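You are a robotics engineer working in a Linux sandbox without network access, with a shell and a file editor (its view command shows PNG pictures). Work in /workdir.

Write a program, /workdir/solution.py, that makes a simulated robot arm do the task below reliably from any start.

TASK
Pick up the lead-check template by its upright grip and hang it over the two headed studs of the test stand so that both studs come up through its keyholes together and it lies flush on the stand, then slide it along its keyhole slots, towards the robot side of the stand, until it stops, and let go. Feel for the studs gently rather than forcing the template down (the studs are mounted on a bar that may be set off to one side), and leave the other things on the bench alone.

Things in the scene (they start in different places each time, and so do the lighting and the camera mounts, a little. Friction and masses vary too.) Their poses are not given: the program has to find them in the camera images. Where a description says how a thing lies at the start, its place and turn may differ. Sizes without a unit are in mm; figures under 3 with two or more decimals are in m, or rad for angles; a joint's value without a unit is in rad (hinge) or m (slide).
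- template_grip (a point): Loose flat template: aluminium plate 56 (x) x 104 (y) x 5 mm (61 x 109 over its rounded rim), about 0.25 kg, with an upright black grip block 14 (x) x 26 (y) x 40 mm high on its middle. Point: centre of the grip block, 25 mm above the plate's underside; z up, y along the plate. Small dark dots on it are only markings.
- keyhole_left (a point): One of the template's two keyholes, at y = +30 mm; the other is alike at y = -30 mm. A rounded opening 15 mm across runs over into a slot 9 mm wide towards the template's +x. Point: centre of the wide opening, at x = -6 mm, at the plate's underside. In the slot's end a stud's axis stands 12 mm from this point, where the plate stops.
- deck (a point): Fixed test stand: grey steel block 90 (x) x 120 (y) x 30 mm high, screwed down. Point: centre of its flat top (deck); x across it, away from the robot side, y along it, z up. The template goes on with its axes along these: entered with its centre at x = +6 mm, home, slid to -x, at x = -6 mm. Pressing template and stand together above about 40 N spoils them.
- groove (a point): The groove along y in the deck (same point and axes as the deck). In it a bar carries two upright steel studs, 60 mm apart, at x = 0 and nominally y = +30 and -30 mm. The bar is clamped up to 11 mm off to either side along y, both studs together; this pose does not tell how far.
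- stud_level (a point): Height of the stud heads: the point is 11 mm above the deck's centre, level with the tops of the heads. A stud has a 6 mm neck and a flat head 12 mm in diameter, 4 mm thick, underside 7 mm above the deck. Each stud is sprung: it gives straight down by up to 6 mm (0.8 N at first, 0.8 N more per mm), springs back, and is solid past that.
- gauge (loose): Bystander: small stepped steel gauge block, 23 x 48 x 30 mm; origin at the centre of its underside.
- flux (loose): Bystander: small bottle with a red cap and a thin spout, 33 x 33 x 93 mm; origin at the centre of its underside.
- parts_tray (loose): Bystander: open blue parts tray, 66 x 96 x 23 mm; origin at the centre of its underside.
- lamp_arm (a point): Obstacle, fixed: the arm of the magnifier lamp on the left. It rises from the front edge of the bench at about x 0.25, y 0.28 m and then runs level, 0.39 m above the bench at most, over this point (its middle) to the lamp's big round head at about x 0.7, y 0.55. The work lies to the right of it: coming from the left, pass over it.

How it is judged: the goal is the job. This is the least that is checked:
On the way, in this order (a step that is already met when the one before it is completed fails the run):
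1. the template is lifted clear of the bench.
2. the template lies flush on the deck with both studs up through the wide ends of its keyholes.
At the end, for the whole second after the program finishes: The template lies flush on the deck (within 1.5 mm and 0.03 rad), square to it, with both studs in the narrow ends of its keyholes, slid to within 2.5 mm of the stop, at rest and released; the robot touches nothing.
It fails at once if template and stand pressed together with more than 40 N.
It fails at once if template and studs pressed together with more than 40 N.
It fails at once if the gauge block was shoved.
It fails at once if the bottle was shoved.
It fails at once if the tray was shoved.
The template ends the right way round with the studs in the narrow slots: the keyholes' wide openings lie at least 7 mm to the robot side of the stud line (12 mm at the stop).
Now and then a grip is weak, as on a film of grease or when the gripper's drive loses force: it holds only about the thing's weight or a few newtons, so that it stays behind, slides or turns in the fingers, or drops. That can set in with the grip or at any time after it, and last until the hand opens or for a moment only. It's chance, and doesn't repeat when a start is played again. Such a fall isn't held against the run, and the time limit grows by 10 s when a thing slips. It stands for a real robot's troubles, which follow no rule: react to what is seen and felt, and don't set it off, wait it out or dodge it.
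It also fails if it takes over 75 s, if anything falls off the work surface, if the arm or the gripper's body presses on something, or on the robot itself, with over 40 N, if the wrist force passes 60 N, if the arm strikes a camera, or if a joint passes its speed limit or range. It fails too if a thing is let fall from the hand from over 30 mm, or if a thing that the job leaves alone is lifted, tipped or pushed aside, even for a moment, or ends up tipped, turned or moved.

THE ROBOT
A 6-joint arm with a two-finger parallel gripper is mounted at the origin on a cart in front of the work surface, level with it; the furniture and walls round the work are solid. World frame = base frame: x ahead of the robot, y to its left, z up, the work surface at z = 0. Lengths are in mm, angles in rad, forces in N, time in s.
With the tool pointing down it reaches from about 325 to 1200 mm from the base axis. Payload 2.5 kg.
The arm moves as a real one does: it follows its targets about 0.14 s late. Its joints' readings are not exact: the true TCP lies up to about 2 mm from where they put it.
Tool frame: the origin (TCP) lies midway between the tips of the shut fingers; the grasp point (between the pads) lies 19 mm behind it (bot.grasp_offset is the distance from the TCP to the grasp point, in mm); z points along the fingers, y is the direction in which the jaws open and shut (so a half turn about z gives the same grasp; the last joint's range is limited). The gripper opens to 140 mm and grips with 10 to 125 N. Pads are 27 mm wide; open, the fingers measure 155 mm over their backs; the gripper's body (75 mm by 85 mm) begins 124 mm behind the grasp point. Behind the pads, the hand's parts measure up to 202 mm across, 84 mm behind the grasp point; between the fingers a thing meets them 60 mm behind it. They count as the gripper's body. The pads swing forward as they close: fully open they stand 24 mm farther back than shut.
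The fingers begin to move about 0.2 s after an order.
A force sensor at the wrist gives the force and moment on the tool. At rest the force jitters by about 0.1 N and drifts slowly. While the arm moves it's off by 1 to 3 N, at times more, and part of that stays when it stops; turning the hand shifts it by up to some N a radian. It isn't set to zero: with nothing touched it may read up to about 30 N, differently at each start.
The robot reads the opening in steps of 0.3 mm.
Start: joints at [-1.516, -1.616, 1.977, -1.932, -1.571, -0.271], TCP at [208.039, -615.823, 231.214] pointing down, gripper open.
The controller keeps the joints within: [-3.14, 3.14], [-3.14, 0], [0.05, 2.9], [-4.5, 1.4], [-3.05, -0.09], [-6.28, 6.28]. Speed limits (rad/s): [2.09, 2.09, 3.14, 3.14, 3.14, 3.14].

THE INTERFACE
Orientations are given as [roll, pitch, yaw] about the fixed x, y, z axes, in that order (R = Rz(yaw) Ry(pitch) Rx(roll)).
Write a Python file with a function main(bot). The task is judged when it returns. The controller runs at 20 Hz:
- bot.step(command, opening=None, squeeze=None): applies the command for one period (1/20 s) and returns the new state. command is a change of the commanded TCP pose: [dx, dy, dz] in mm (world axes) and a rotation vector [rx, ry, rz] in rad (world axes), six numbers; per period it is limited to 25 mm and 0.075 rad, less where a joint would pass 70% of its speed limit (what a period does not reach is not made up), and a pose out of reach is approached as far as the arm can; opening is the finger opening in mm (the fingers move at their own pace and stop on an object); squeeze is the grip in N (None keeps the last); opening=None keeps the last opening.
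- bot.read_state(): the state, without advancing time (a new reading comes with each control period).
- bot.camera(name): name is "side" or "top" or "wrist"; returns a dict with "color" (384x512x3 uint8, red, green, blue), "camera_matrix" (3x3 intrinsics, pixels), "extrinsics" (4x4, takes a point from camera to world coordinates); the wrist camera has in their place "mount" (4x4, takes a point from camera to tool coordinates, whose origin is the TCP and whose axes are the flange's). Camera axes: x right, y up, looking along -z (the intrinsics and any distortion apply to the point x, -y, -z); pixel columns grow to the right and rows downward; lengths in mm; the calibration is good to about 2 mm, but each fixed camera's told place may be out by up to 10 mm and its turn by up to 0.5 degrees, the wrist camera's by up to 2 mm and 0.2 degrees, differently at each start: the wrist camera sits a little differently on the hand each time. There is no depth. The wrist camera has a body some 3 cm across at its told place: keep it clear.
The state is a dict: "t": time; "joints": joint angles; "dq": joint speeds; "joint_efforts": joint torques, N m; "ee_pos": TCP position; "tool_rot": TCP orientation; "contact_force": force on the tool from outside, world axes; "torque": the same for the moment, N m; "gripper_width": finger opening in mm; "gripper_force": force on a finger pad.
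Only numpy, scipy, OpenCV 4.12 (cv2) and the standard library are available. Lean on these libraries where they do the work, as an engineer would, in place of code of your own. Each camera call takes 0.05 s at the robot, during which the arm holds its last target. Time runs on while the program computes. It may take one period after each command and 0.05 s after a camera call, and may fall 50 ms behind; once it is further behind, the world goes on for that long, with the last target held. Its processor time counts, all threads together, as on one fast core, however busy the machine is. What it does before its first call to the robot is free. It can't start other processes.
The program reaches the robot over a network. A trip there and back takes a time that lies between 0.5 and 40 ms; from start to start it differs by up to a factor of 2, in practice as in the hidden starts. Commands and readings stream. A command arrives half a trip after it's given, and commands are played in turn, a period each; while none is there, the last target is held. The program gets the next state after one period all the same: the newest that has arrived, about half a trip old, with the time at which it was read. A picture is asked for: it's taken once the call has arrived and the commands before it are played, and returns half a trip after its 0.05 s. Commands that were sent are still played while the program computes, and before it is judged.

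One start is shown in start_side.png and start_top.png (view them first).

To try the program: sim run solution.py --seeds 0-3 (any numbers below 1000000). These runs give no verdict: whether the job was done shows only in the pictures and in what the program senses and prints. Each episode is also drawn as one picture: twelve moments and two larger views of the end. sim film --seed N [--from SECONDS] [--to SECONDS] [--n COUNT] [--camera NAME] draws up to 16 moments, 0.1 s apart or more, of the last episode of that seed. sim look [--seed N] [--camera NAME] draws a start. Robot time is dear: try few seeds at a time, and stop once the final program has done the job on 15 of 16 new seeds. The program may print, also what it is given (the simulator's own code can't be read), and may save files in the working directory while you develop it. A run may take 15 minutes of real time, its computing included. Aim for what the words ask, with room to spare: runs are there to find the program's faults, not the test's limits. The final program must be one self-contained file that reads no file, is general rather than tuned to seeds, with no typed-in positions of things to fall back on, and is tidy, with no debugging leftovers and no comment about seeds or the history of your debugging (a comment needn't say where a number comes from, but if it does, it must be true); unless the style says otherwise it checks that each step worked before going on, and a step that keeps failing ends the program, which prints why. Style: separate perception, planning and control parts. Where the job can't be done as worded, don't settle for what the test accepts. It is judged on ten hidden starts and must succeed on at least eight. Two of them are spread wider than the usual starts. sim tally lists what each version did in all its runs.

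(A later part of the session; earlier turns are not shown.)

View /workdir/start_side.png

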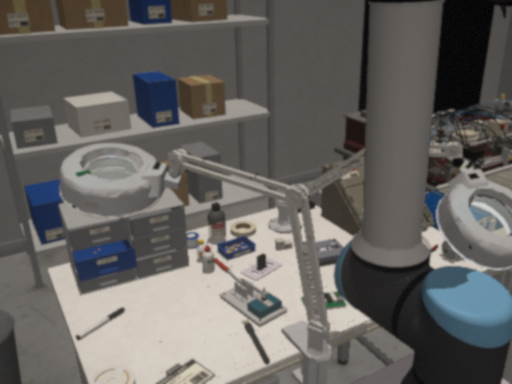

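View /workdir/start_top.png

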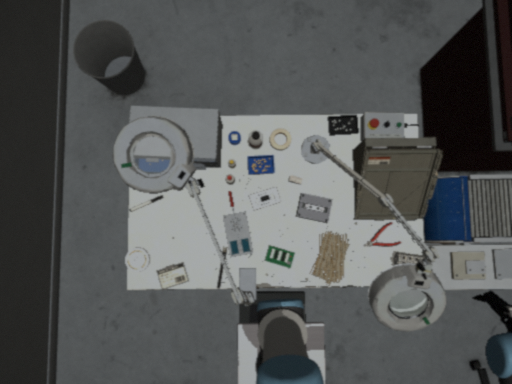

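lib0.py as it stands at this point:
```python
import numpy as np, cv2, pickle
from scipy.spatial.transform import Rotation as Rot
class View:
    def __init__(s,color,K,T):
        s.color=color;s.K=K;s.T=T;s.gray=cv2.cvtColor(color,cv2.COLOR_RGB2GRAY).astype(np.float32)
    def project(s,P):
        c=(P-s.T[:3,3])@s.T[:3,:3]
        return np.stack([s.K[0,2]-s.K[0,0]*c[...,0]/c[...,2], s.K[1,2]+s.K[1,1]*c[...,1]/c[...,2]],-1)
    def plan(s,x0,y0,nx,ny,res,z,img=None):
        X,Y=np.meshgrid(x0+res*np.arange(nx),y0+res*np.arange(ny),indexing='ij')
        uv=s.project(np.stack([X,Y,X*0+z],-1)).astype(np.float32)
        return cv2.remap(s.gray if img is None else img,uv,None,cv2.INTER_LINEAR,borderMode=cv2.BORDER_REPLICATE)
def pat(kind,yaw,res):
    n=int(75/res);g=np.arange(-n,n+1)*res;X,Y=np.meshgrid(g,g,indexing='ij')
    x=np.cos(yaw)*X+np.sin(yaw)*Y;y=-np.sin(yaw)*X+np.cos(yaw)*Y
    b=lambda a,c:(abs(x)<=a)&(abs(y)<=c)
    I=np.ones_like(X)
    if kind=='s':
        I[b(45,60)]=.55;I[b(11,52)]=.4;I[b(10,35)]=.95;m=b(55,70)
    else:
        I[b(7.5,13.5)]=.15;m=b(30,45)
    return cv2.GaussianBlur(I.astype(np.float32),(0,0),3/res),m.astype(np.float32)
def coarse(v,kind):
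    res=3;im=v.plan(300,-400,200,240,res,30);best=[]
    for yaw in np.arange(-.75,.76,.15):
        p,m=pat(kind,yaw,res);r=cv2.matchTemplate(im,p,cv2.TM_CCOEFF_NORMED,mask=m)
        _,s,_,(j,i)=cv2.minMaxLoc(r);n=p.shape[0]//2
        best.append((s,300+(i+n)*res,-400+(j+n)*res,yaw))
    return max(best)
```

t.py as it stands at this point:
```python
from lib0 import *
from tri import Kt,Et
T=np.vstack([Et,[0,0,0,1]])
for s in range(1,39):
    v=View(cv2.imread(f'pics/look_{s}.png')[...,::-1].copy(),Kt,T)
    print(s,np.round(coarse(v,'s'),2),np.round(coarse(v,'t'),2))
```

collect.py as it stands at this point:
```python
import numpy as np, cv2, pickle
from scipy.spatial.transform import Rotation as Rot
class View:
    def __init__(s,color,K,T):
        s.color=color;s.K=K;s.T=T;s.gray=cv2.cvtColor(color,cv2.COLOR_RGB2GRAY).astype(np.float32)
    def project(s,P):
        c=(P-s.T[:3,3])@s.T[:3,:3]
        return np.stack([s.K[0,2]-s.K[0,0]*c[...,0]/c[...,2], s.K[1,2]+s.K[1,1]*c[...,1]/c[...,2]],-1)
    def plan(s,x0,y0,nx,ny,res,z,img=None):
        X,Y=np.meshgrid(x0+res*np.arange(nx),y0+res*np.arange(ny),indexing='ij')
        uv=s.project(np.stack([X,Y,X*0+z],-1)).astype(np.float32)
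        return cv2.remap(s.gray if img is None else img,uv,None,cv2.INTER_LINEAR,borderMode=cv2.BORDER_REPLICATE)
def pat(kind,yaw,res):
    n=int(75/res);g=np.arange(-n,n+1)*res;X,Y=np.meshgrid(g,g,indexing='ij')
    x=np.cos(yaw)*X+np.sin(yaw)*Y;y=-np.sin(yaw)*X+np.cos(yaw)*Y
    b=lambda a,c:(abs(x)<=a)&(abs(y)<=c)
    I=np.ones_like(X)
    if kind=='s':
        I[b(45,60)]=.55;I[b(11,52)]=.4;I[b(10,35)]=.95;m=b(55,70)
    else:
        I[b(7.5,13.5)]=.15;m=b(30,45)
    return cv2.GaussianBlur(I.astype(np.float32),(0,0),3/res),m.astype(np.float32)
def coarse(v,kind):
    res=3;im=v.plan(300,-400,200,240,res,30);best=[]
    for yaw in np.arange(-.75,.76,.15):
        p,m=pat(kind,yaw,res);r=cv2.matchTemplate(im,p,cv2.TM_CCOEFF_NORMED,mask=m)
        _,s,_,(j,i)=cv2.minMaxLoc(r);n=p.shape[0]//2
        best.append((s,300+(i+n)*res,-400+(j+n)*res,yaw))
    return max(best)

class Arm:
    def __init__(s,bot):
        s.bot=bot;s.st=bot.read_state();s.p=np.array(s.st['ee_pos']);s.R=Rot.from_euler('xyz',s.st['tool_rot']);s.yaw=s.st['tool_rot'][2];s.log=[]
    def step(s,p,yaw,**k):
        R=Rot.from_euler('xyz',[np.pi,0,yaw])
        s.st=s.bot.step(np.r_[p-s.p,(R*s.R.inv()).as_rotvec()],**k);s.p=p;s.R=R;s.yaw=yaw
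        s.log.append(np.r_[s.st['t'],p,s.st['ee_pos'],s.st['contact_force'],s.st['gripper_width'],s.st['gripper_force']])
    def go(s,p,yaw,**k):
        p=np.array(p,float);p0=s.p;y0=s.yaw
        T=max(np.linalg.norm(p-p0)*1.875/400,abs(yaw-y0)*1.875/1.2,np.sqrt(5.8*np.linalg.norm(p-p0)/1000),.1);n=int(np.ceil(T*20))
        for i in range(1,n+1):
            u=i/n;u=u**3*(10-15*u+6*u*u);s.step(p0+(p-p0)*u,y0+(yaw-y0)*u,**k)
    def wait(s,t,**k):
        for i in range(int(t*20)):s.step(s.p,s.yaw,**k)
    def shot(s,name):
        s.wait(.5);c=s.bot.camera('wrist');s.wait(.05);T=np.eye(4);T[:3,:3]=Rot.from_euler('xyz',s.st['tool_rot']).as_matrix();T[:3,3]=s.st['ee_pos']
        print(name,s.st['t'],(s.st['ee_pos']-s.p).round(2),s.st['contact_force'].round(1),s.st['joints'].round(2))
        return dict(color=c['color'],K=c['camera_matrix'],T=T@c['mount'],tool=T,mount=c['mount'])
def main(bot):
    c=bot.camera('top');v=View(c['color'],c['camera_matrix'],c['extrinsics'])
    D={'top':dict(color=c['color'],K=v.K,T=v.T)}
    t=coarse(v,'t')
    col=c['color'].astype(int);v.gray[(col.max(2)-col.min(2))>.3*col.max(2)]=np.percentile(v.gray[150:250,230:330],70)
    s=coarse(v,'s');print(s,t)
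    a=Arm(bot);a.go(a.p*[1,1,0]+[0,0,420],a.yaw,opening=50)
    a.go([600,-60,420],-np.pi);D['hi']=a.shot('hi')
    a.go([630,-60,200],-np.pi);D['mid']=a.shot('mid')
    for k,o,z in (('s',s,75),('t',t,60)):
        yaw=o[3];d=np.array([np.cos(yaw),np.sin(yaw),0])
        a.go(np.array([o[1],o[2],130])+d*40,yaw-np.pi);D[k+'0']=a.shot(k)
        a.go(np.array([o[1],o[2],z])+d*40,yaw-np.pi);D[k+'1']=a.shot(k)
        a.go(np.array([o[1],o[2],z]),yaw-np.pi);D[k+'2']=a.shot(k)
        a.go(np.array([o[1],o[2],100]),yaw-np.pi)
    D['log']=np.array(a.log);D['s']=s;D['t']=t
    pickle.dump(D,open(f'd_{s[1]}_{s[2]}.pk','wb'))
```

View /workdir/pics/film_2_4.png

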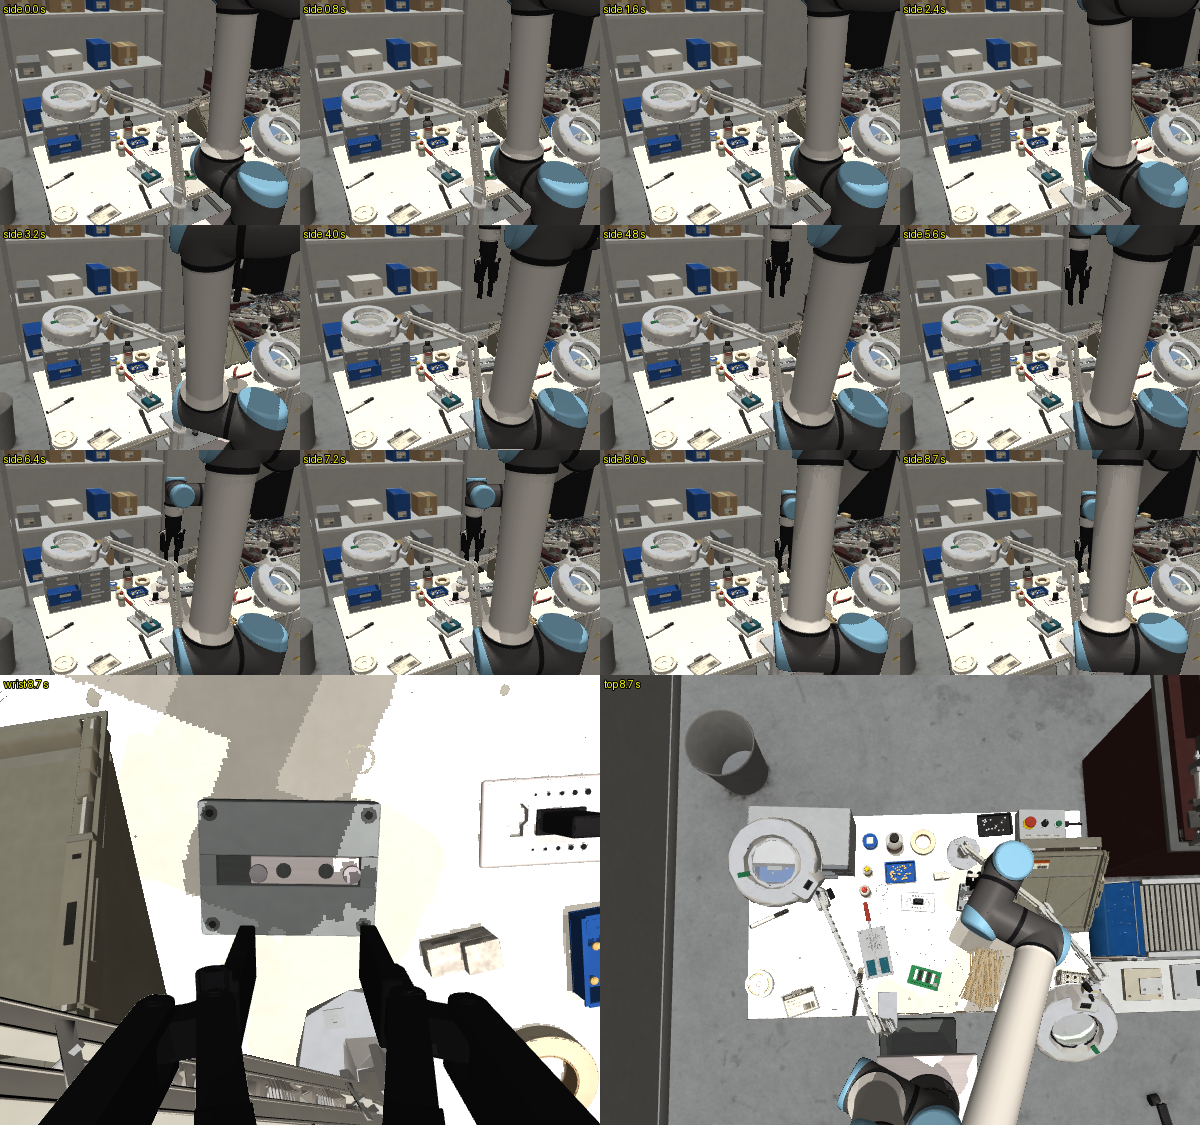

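```bash
cd /workdir; python3 - <<'E'
s=open('collect.py').read()
i=s.index("    a.go([630,-60,200]");j=s.index("    D['log']")
s=s[:i]+'''    for k,p in enumerate([(680,-250,400),(560,-250,400),(680,-60,330)]):
        a.go(p,-np.pi);D[f'L{k}']=a.shot('L')
    a.go([590,-60,200],-np.pi);D['mid']=a.shot('mid')
    a.go([590,-60,100],-np.pi)
    for k,o,z,op in (('s',s,62,20),('t',t,55,50)):
        yaw=o[3];d=np.array([np.cos(yaw),np.sin(yaw),0])
        a.go(np.array([o[1],o[2],z+10])-d*30,yaw-np.pi,opening=op);D[k+'0']=a.shot(k)
        a.go(np.array([o[1],o[2],z]),yaw-np.pi);D[k+'1']=a.shot(k)
        a.go(np.array([o[1],o[2],70]),yaw-np.pi)
    a.go([t[1],t[2],12],yaw-np.pi);D['t2']=a.shot('t')
    a.wait(1,opening=0,squeeze=60);D['t3']=a.shot('t')
    a.go([t[1],t[2],70],yaw-np.pi);D['t4']=a.shot('t')
    yaw=s[3];d=np.array([np.cos(yaw),np.sin(yaw),0])
    a.go(np.array([s[1],s[2],60])+d*0,yaw-np.pi);D['t5']=a.shot('t')
'''+s[j:]
open('collect.py','w').write(s)
E
sim run collect.py --seeds 4; ls
```

```text
seed 4: ran (25.65 s, 0.1 s of it while the program computed)
  peaks (forces smoothed over 0.04 s; joint_speed as a share of its limit): {'wrist_N': 10.76, 'joint_speed': 0.58}
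  printed:
    (0.6849091649055481, 630, -169, np.float64(-0.1499999999999999)) (0.9560582041740417, 630, 17, np.float64(1.1102230246251565e-16))
    hi 5.075 [ 0.01  0.03 -0.05] [-3.5  4.2 -1.6] [-0.39 -1.76  1.76 -1.58 -1.57  2.75]
    L 6.8167 [ 0.02  0.06 -0.01] [-3.7  3.9 -1.4] [-0.59 -1.55  1.61 -1.63 -1.57  2.55]
    L 8.3083 [ 0.05  0.07 -0.04] [-3.1  4.6 -1.7] [-0.71 -1.74  1.78 -1.61 -1.57  2.43]
    L 10.15 [ 0.06  0.03 -0.  ] [-3.4  3.9 -1.7] [-0.35 -1.61  1.79 -1.75 -1.57  2.8 ]
    mid 11.8 [ 0.02 -0.   -0.03] [-3.6  4.4 -1.3] [-0.4  -1.7   2.11 -1.98 -1.57  2.74]
    s 14.05 [0.08 0.02 0.02] [-2.9  4.6 -1.5] [-0.55 -1.51  2.2  -2.25 -1.57  2.74]
    s 15.1417 [ 0.07  0.01 -0.02] [-3.1  4.1 -1.6] [-0.53 -1.45  2.15 -2.27 -1.57  2.76]
    t 17.0833 [-0.01  0.01 -0.12] [-3.5  4.1 -1.6] [-0.27 -1.54  2.24 -2.27 -1.57  2.88]
    t 18.175 [ 0.04  0.04 -0.04] [-3.5  4.1 -1.5] [-0.25 -1.48  2.2  -2.29 -1.57  2.89]
    t 19.725 [ 0.02 -0.03 -0.06] [-3.6  4.2 -1.4] [-0.25 -1.42  2.23 -2.38 -1.57  2.89]
    t 21.375 [ 0.49 -0.1   0.34] [-3.4  4.7  3. ] [-0.25 -1.42  2.23 -2.38 -1.57  2.89]
    t 22.6167 [-0.19  0.09 -0.22] [-3.5  4.5 -3.8] [-0.25 -1.5   2.19 -2.26 -1.57  2.89]
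    t 24.3083 [-0.14  0.15 -0.23] [-3.4  4.5 -3.7] [-0.53 -1.45  2.15 -2.27 -1.57  2.76]
seed 4 drawn, picture: /workdir/pics/film_3_4.png
1 run
collect.py
d_630_-169.pk
lib0.py
m.png
p_side.png
p_top.png
p_wrist.png
pics
probe.py
start_side.png
start_top.png
t.py
tri.py
```

```bash
cd /workdir; cat > show.py <<'E'
import pickle,cv2,numpy as np,sys
D=pickle.load(open(sys.argv[1],'rb'))
ks=sys.argv[2].split(',');f=float(sys.argv[3]) if len(sys.argv)>3 else 1.9
ims=[cv2.resize(D[k]['color'][...,::-1],None,fx=f,fy=f,interpolation=cv2.INTER_CUBIC) for k in ks]
if len(ims)%2: ims.append(ims[0]*0)
cv2.imwrite(sys.argv[4] if len(sys.argv)>4 else 'm.png',np.vstack([np.hstack(ims[i:i+2]) for i in range(0,len(ims),2)]))
E
python3 show.py d_630_-169.pk hi,L0,L1,L2 2 m.png;python3 show.py d_630_-169.pk s0,s1,t0,t1 2 m2.png;python3 show.py d_630_-169.pk mid,t3,t4,t5 2 m3.png
```

View /workdir/m.png

View /workdir/m2.png

View /workdir/m3.png

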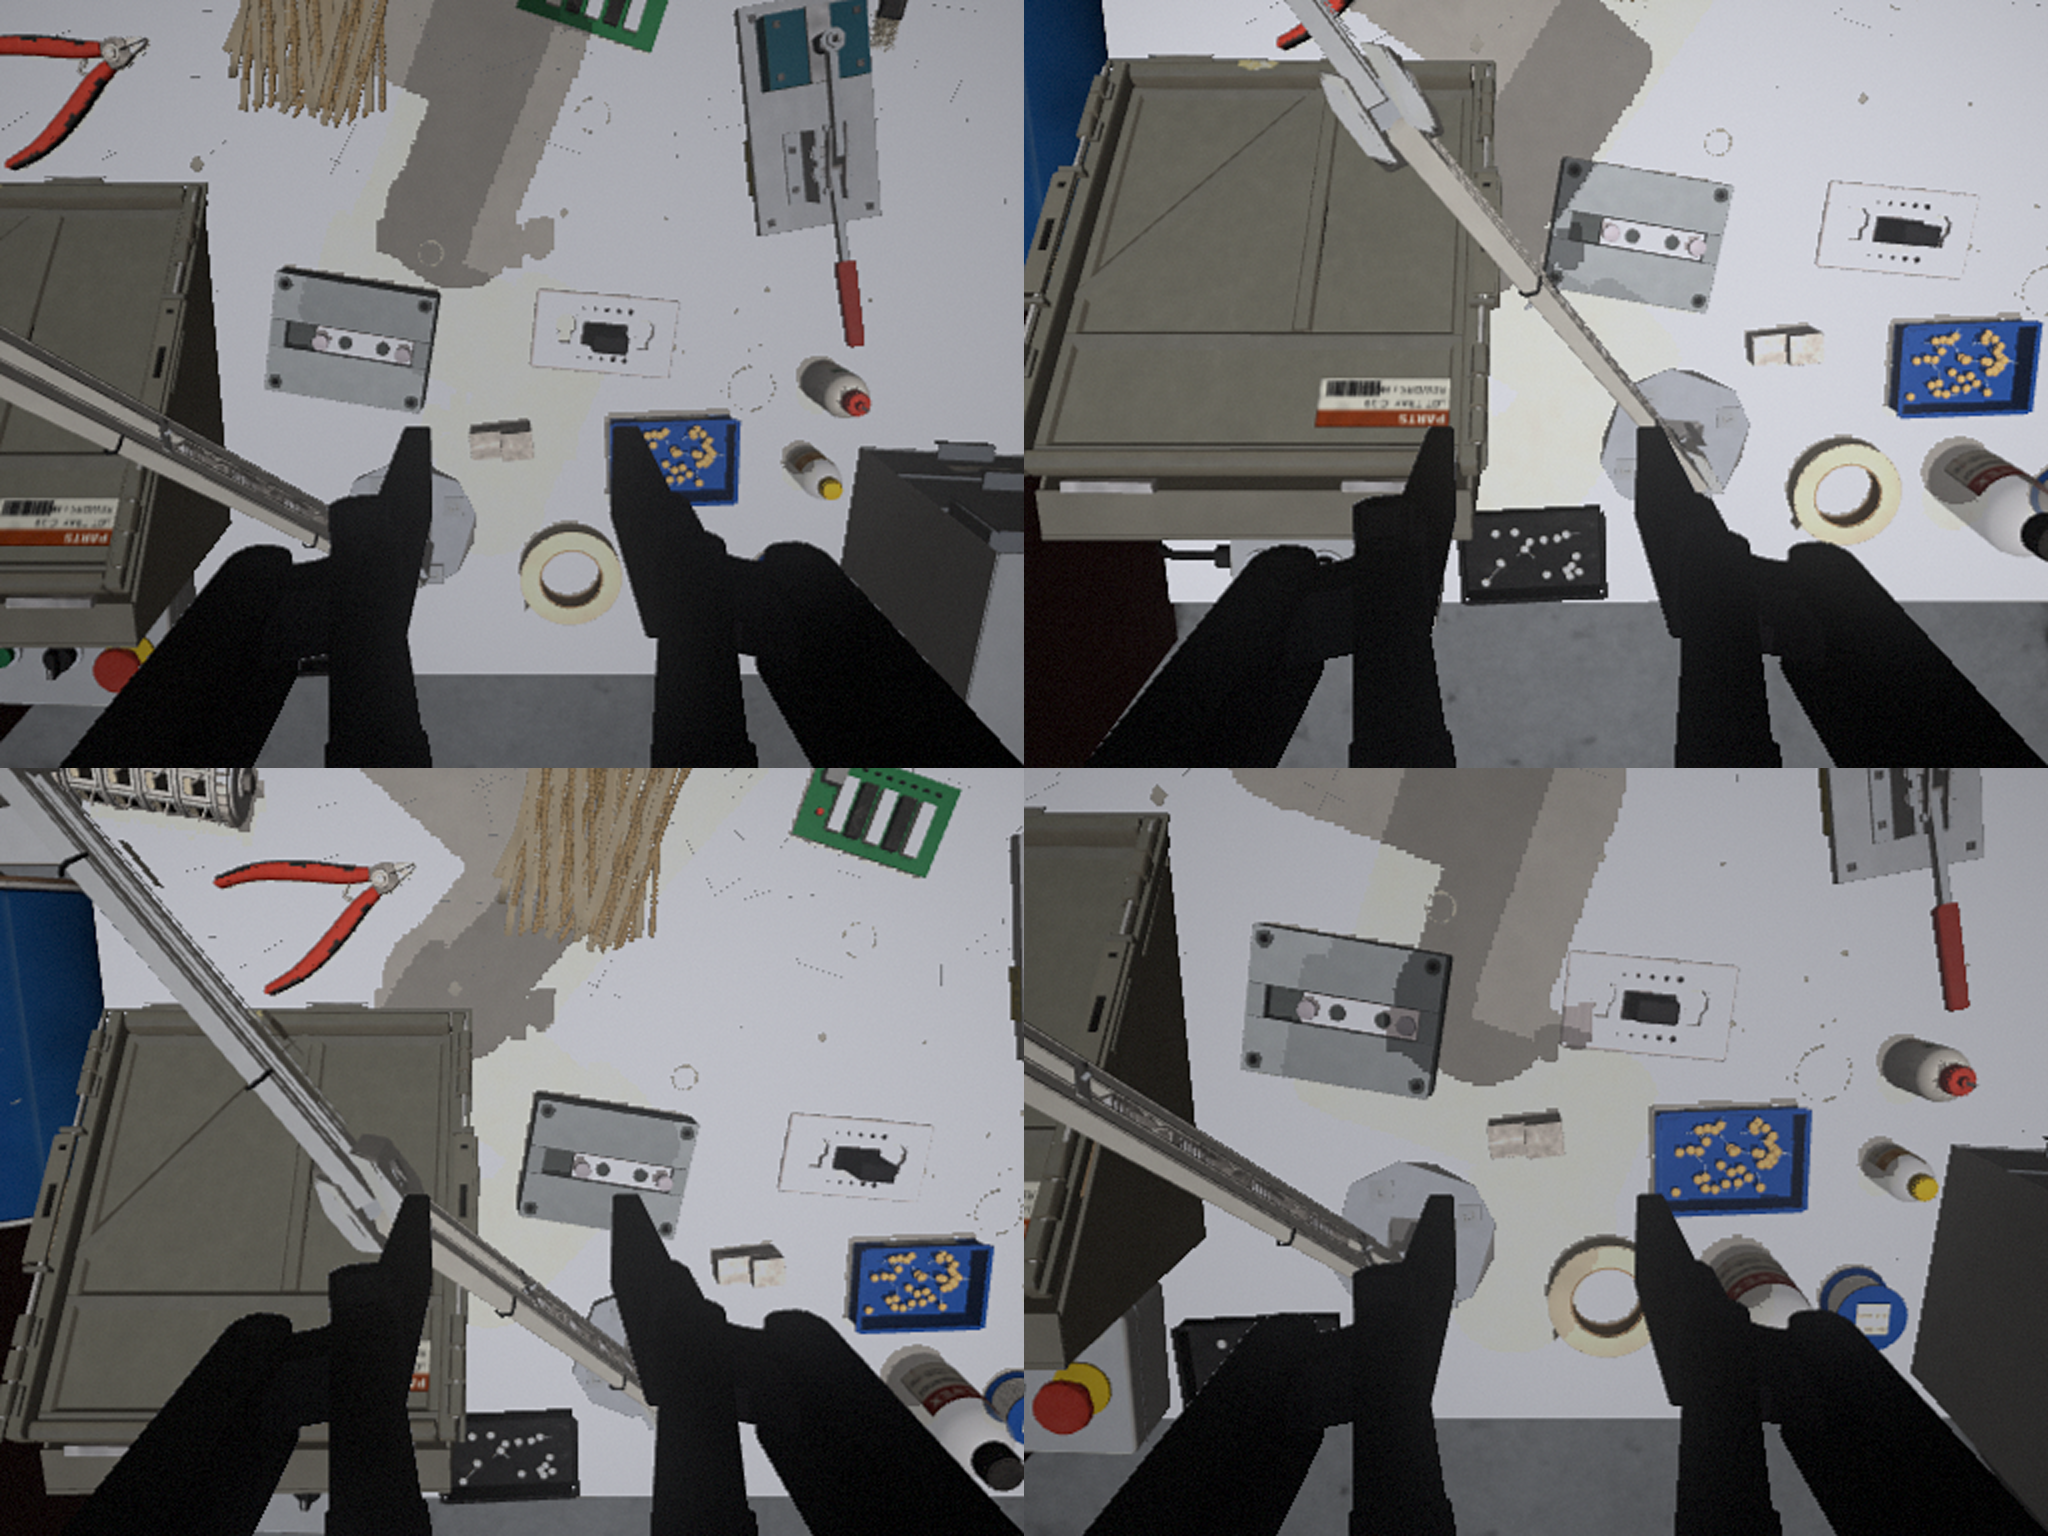

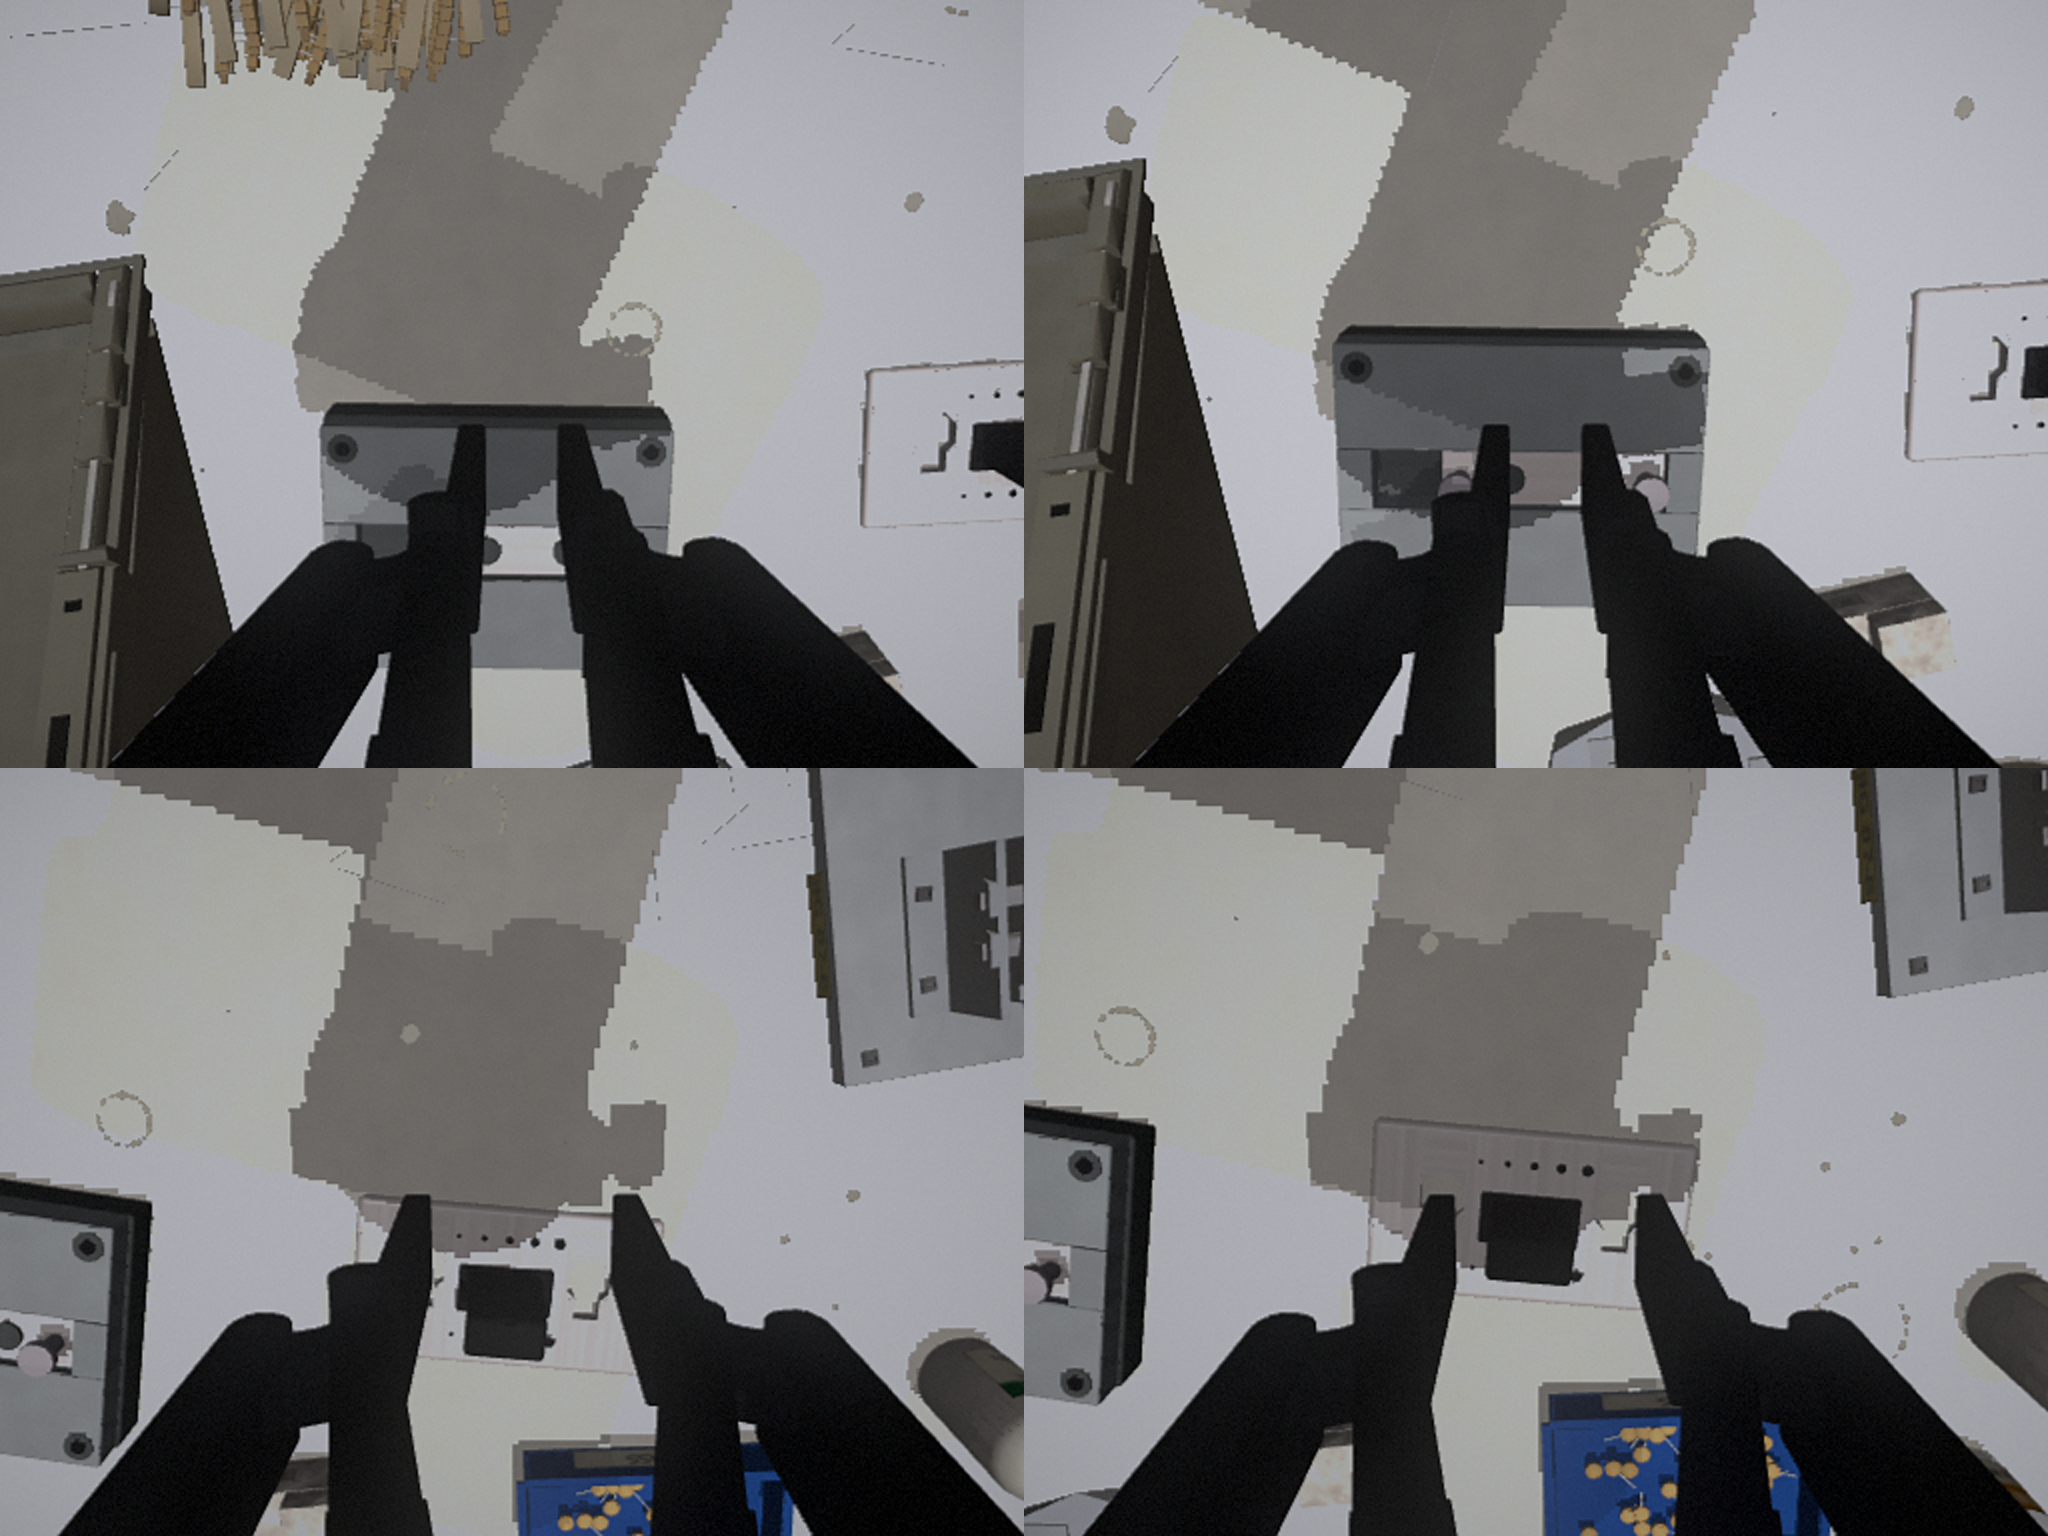

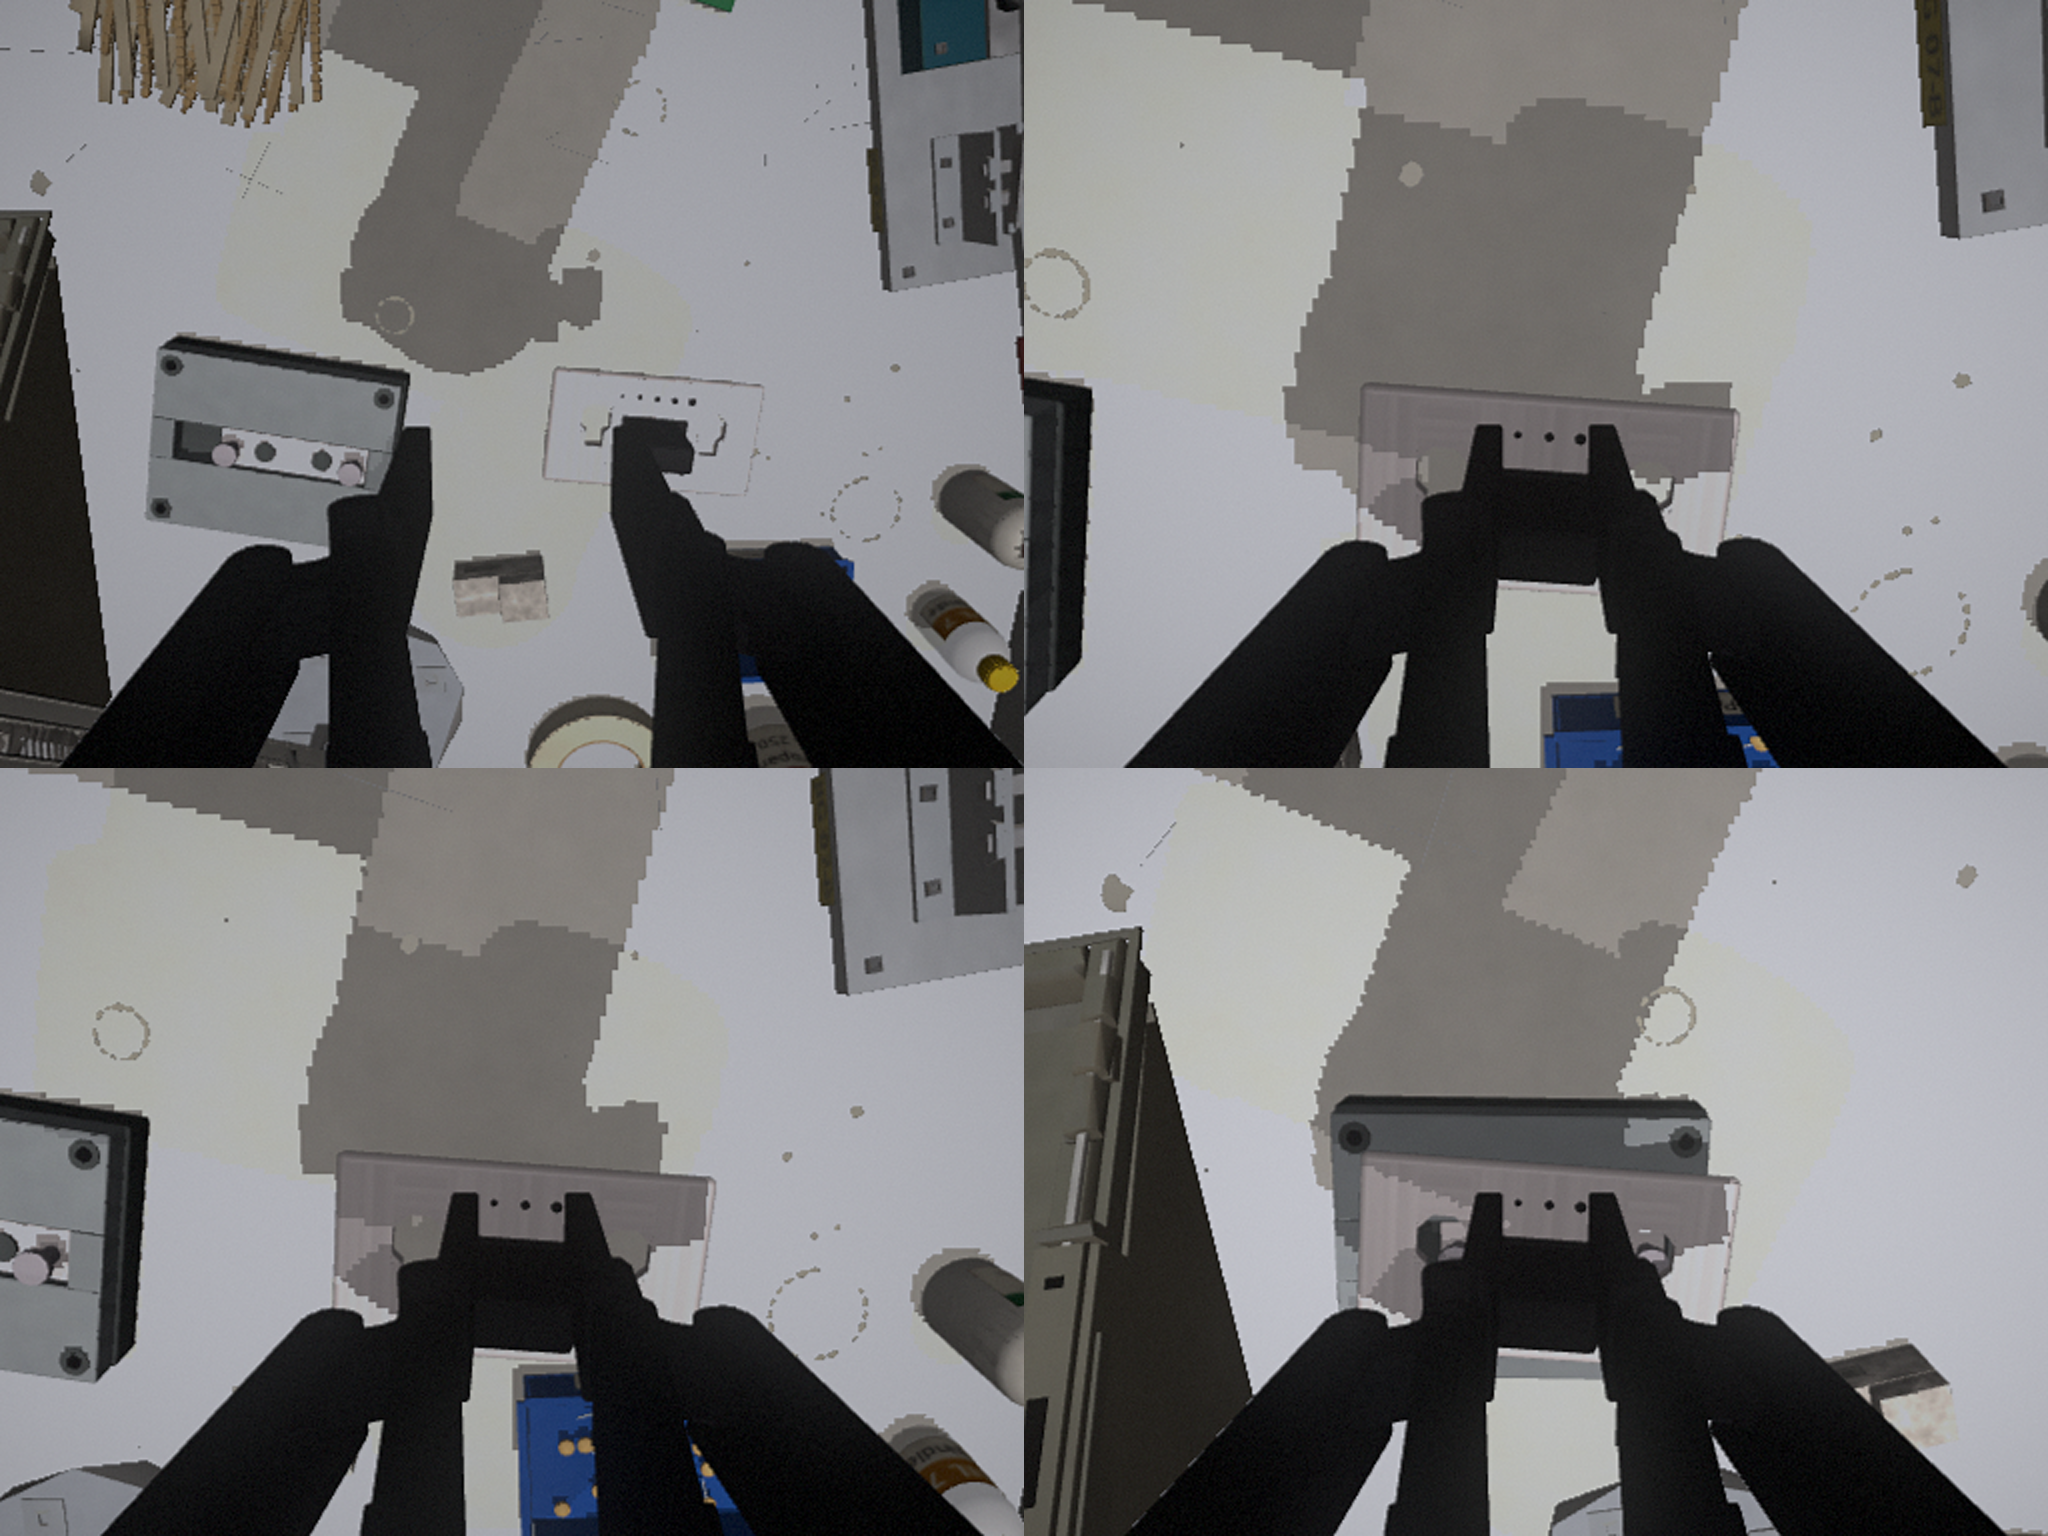

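```bash
cd /workdir; cat > t.py <<'E'
from lib0 import *
np.set_printoptions(precision=1,suppress=True,linewidth=150)
D=pickle.load(open('d_630_-169.pk','rb'))
V={k:View(d['color'],d['K'],d['T']) for k,d in D.items() if isinstance(d,dict)}
print(D['hi']['mount'],D['hi']['K'])
def tri(**o):
    A=np.zeros((3,3));b=np.zeros(3);L=[]
    for k,(u,v) in o.items():
        u=(u%1024)/2-.25;v=(v%768)/2-.25
        d=V[k].T[:3,:3]@(np.linalg.solve(V[k].K,[u,v,1])*[1,-1,-1]);d/=np.linalg.norm(d);M=np.eye(3)-np.outer(d,d);A+=M;b+=M@V[k].T[:3,3];L.append((M,V[k].T[:3,3]))
    p=np.linalg.solve(A,b);return p,[round(np.linalg.norm(M@(p-c)),1) for M,c in L]
print('clip1 top',tri(hi=(118,447),L0=(1528,293),L1=(508,1314)))
print('clip2 top',tri(hi=(312,545),L1=(620,1387),L2=(1288,1242)))
print('clip1 low',tri(hi=(165,425),L2=(1085,1070),L1=(530,1280)))
print('elbow',tri(L0=(1392,128),L1=(375,1213)))
print('elbow near',tri(L0=(1437,128),L1=(425,1195)))
print('elbow near2',tri(L0=(1385,48),L1=(385,1138)))
print('box corner',tri(hi=(206,184),L0=(1495,62),L1=(471,1011),L2=(1168,815)))
print('screw',tri(hi=(285,283),L0=(1575,171),L1=(547,1110),L2=(1263,938),mid=(171,365)))
print('barscrew',tri(hi=(346,344),L0=(1632,236),L1=(602,1169),L2=(1338,1013),mid=(265,452)))
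print('stud',tri(hi=(320,342),L0=(1612,233),L1=(582,1169),L2=(1306,1009),mid=(225,454)))
out=[]
for k in ('L2','mid','hi'):
  r=[]
  for c,z in (((628,-165),30),((630,20),5)):
    im=V[k].plan(c[0]-65,c[1]-80,520,640,.25,z,V[k].color);r.append(im[::-1,::-1,::-1])
  out.append(np.hstack(r))
cv2.imwrite('m.png',np.vstack(out))
L=D['log'];print(L[(L[:,0]>19.5)&(L[:,0]<22.5)])
E
python3 t.py
```

View /workdir/m.png

```text
[[   0.     1.     0.2   81.6]
 [   1.     0.    -0.    -4.5]
 [  -0.     0.2   -1.  -223.7]
 [   0.     0.     0.     1. ]] [[424.    0.  253.7]
 [  0.  424.  190.7]
 [  0.    0.    1. ]]
clip1 top (array([ 653.3, -254.6,  250.9]), [np.float64(1.5), np.float64(1.1), np.float64(1.6)])
clip2 top (array([ 747.3, -185.3,  157.8]), [np.float64(0.4), np.float64(0.0), np.float64(0.5)])
clip1 low (array([ 651.1, -242.8,  218.4]), [np.float64(1.0), np.float64(0.8), np.float64(0.3)])
elbow (array([ 585.7, -305.4,  305.5]), [np.float64(1.0), np.float64(1.0)])
elbow near (array([ 584.8, -289.5,  284.7]), [np.float64(0.9), np.float64(0.9)])
elbow near2 (array([ 557.5, -305. ,  296.6]), [np.float64(2.2), np.float64(2.2)])
box corner (array([ 531.7, -279.1,   20.5]), [np.float64(0.7), np.float64(0.6), np.float64(0.7), np.float64(0.8)])
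screw (array([ 601.8, -225.3,   28.5]), [np.float64(0.5), np.float64(1.2), np.float64(0.5), np.float64(0.2), np.float64(0.4)])
barscrew (array([ 646.8, -184.2,   24.5]), [np.float64(1.0), np.float64(0.4), np.float64(0.6), np.float64(0.5), np.float64(0.4)])
stud (array([ 643.2, -200. ,   37.9]), [np.float64(0.7), np.float64(1.0), np.float64(0.7), np.float64(0.2), np.float64(0.2)])
[[ 19.5 630.   17.   12.  630.   17.   12.   -3.6   4.1  -1.4  50.1   0. ]
 [ 19.6 630.   17.   12.  630.   17.   11.9  -3.6   4.3  -1.3  50.1   0. ]
 [ 19.7 630.   17.   12.  630.   17.   11.9  -3.6   4.2  -1.4  50.1   0. ]
 [ 19.8 630.   17.   12.  630.   17.1  11.9  -3.6   4.2  -1.4  50.1   0. ]
 [ 19.8 630.   17.   12.  630.   17.   12.   -3.7   4.2  -1.3  50.1   0. ]
 [ 19.9 630.   17.   12.  630.1  17.   12.   -3.6   4.3  -1.5  50.1   0. ]
 [ 19.9 630.   17.   12.  630.   17.   12.   -3.6   4.3  -1.4  50.1   0. ]
 [ 20.  630.   17.   12.  630.   17.   11.9  -3.6   4.2  -1.3  49.1   0. ]
 [ 20.  630.   17.   12.  630.   17.   11.9  -3.5   4.3  -1.4  38.    0. ]
 [ 20.1 630.   17.   12.  630.1  17.   12.   -4.8  24.3   9.2  25.8  11.6]
 [ 20.1 630.   17.   12.  630.5  16.9  12.4  -3.1   4.5   1.   23.9  58.3]
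 [ 20.2 630.   17.   12.  630.5  17.   12.3  -3.1   4.7   2.9  23.9  58.3]
 [ 20.2 630.   17.   12.  630.5  16.9  12.4  -3.2   4.7   2.9  23.9  58.3]
 [ 20.3 630.   17.   12.  630.5  16.9  12.3  -3.2   4.7   3.   23.9  58.3]
 [ 20.3 630.   17.   12.  630.4  16.9  12.3  -3.2   4.7   3.   23.9  58.3]
 [ 20.4 630.   17.   12.  630.5  16.9  12.3  -3.2   4.6   2.9  23.9  58.3]
 [ 20.4 630.   17.   12.  630.5  16.9  12.3  -3.2   4.7   2.9  23.9  58.3]
 [ 20.5 630.   17.   12.  630.5  17.   12.3  -3.2   4.7   2.9  23.9  58.3]
 [ 20.5 630.   17.   12.  630.5  16.9  12.4  -3.2   4.7   2.9  23.9  58.3]
 [ 20.6 630.   17.   12.  630.5  16.9  12.3  -3.2   4.7   3.   23.9  58.3]
 [ 20.6 630.   17.   12.  630.5  17.   12.3  -3.2   4.7   2.9  23.9  58.3]
 [ 20.7 630.   17.   12.  630.5  16.9  12.4  -3.3   4.7   3.   23.9  58.3]
 [ 20.7 630.   17.   12.  630.5  16.9  12.3  -3.2   4.7   3.   23.9  58.3]
 [ 20.8 630.   17.   12.  630.5  16.9  12.4  -3.2   4.7   3.   23.9  58.3]
 [ 20.8 630.   17.   12.  630.5  16.9  12.3  -3.2   4.7   2.9  23.9  58.3]
 [ 20.9 630.   17.   12.  630.4  17.   12.3  -3.2   4.7   3.   23.9  58.3]
 [ 20.9 630.   17.   12.  630.5  16.9  12.3  -3.2   4.7   3.   23.9  58.3]
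 [ 21.  630.   17.   12.  630.5  16.9  12.4  -3.3   4.6   2.9  23.9  58.3]
 [ 21.  630.   17.   12.  630.5  16.9  12.4  -3.4   4.7   2.9  23.9  58.3]
 [ 21.1 630.   17.   12.  630.5  16.9  12.4  -3.3   4.8   2.9  23.9  58.3]
 [ 21.1 630.   17.   12.  630.5  16.9  12.4  -3.4   4.7   3.   23.9  58.3]
 [ 21.2 630.   17.   12.  630.5  16.9  12.4  -3.3   4.8   3.   23.9  58.3]
 [ 21.2 630.   17.   12.  630.5  16.9  12.3  -3.2   4.7   3.   23.9  58.3]
 [ 21.4 630.   17.   12.  630.5  16.9  12.3  -3.4   4.7   3.   23.9  58.3]
 [ 21.4 630.   17.   12.3 630.6  16.9  12.4  -3.3   4.8   2.9  23.9  58.3]
 [ 21.5 630.   17.   14.1 630.5  16.9  12.3  -2.9   4.6   2.4  23.9  58.3]
 [ 21.5 630.   17.   18.  630.4  16.9  12.4  -3.    4.2  -0.9  23.9  58.1]
 [ 21.6 630.   17.   24.2 630.   17.   12.7  -4.6   4.3  -4.4  23.9  58.1]
 [ 21.6 630.   17.   32.1 629.7  17.1  14.2  -3.4   3.8  -4.9  23.9  58.1]
 [ 21.7 630.   17.   41.  629.5  17.1  17.3  -3.4   4.5  -4.8  23.9  58.1]
 [ 21.7 630.   17.   49.9 629.5  17.1  22.4  -4.8   3.8  -5.3  23.9  58.1]
 [ 21.8 630.   17.   57.8 629.5  17.1  29.1  -3.6   4.5  -5.   23.9  58.1]
 [ 21.8 630.   17.   64.  629.7  17.1  36.8  -4.3   4.6  -4.8  23.9  58.1]
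 [ 21.9 630.   17.   67.9 629.9  17.1  45.   -4.6   3.9  -4.6  23.9  58.1]
 [ 21.9 630.   17.   69.7 630.   17.1  52.7  -5.3   4.7  -1.7  23.9  58.2]
 [ 22.  630.   17.   70.  630.2  17.   59.2  -4.    3.8  -1.   23.9  58.2]
 [ 22.  630.   17.   70.  630.3  17.   63.9  -3.1   5.7  -2.2  23.9  58.2]
 [ 22.1 630.   17.   70.  630.2  17.   66.9  -3.5   4.1  -2.2  23.9  58.2]
 [ 22.1 630.   17.   70.  630.2  17.   68.5  -3.8   4.1  -3.4  23.9  58.2]
 [ 22.2 630.   17.   70.  630.1  17.   69.2  -3.4   4.3  -3.7  23.9  58.2]
 [ 22.2 630.   17.   70.  629.9  17.   69.5  -3.2   4.4  -3.9  23.9  58.2]
 [ 22.3 630.   17.   70.  629.9  17.1  69.7  -3.4   4.3  -4.1  23.9  58.2]
 [ 22.3 630.   17.   70.  629.9  17.1  69.8  -3.5   4.4  -4.   23.9  58.2]
 [ 22.4 630.   17.   70.  629.9  17.1  69.7  -3.4   4.4  -3.8  23.9  58.2]
 [ 22.4 630.   17.   70.  629.8  17.1  69.7  -3.4   4.4  -3.9  23.9  58.2]
 [ 22.5 630.   17.   70.  629.8  17.1  69.8  -3.5   4.5  -3.9  23.9  58.2]]
```

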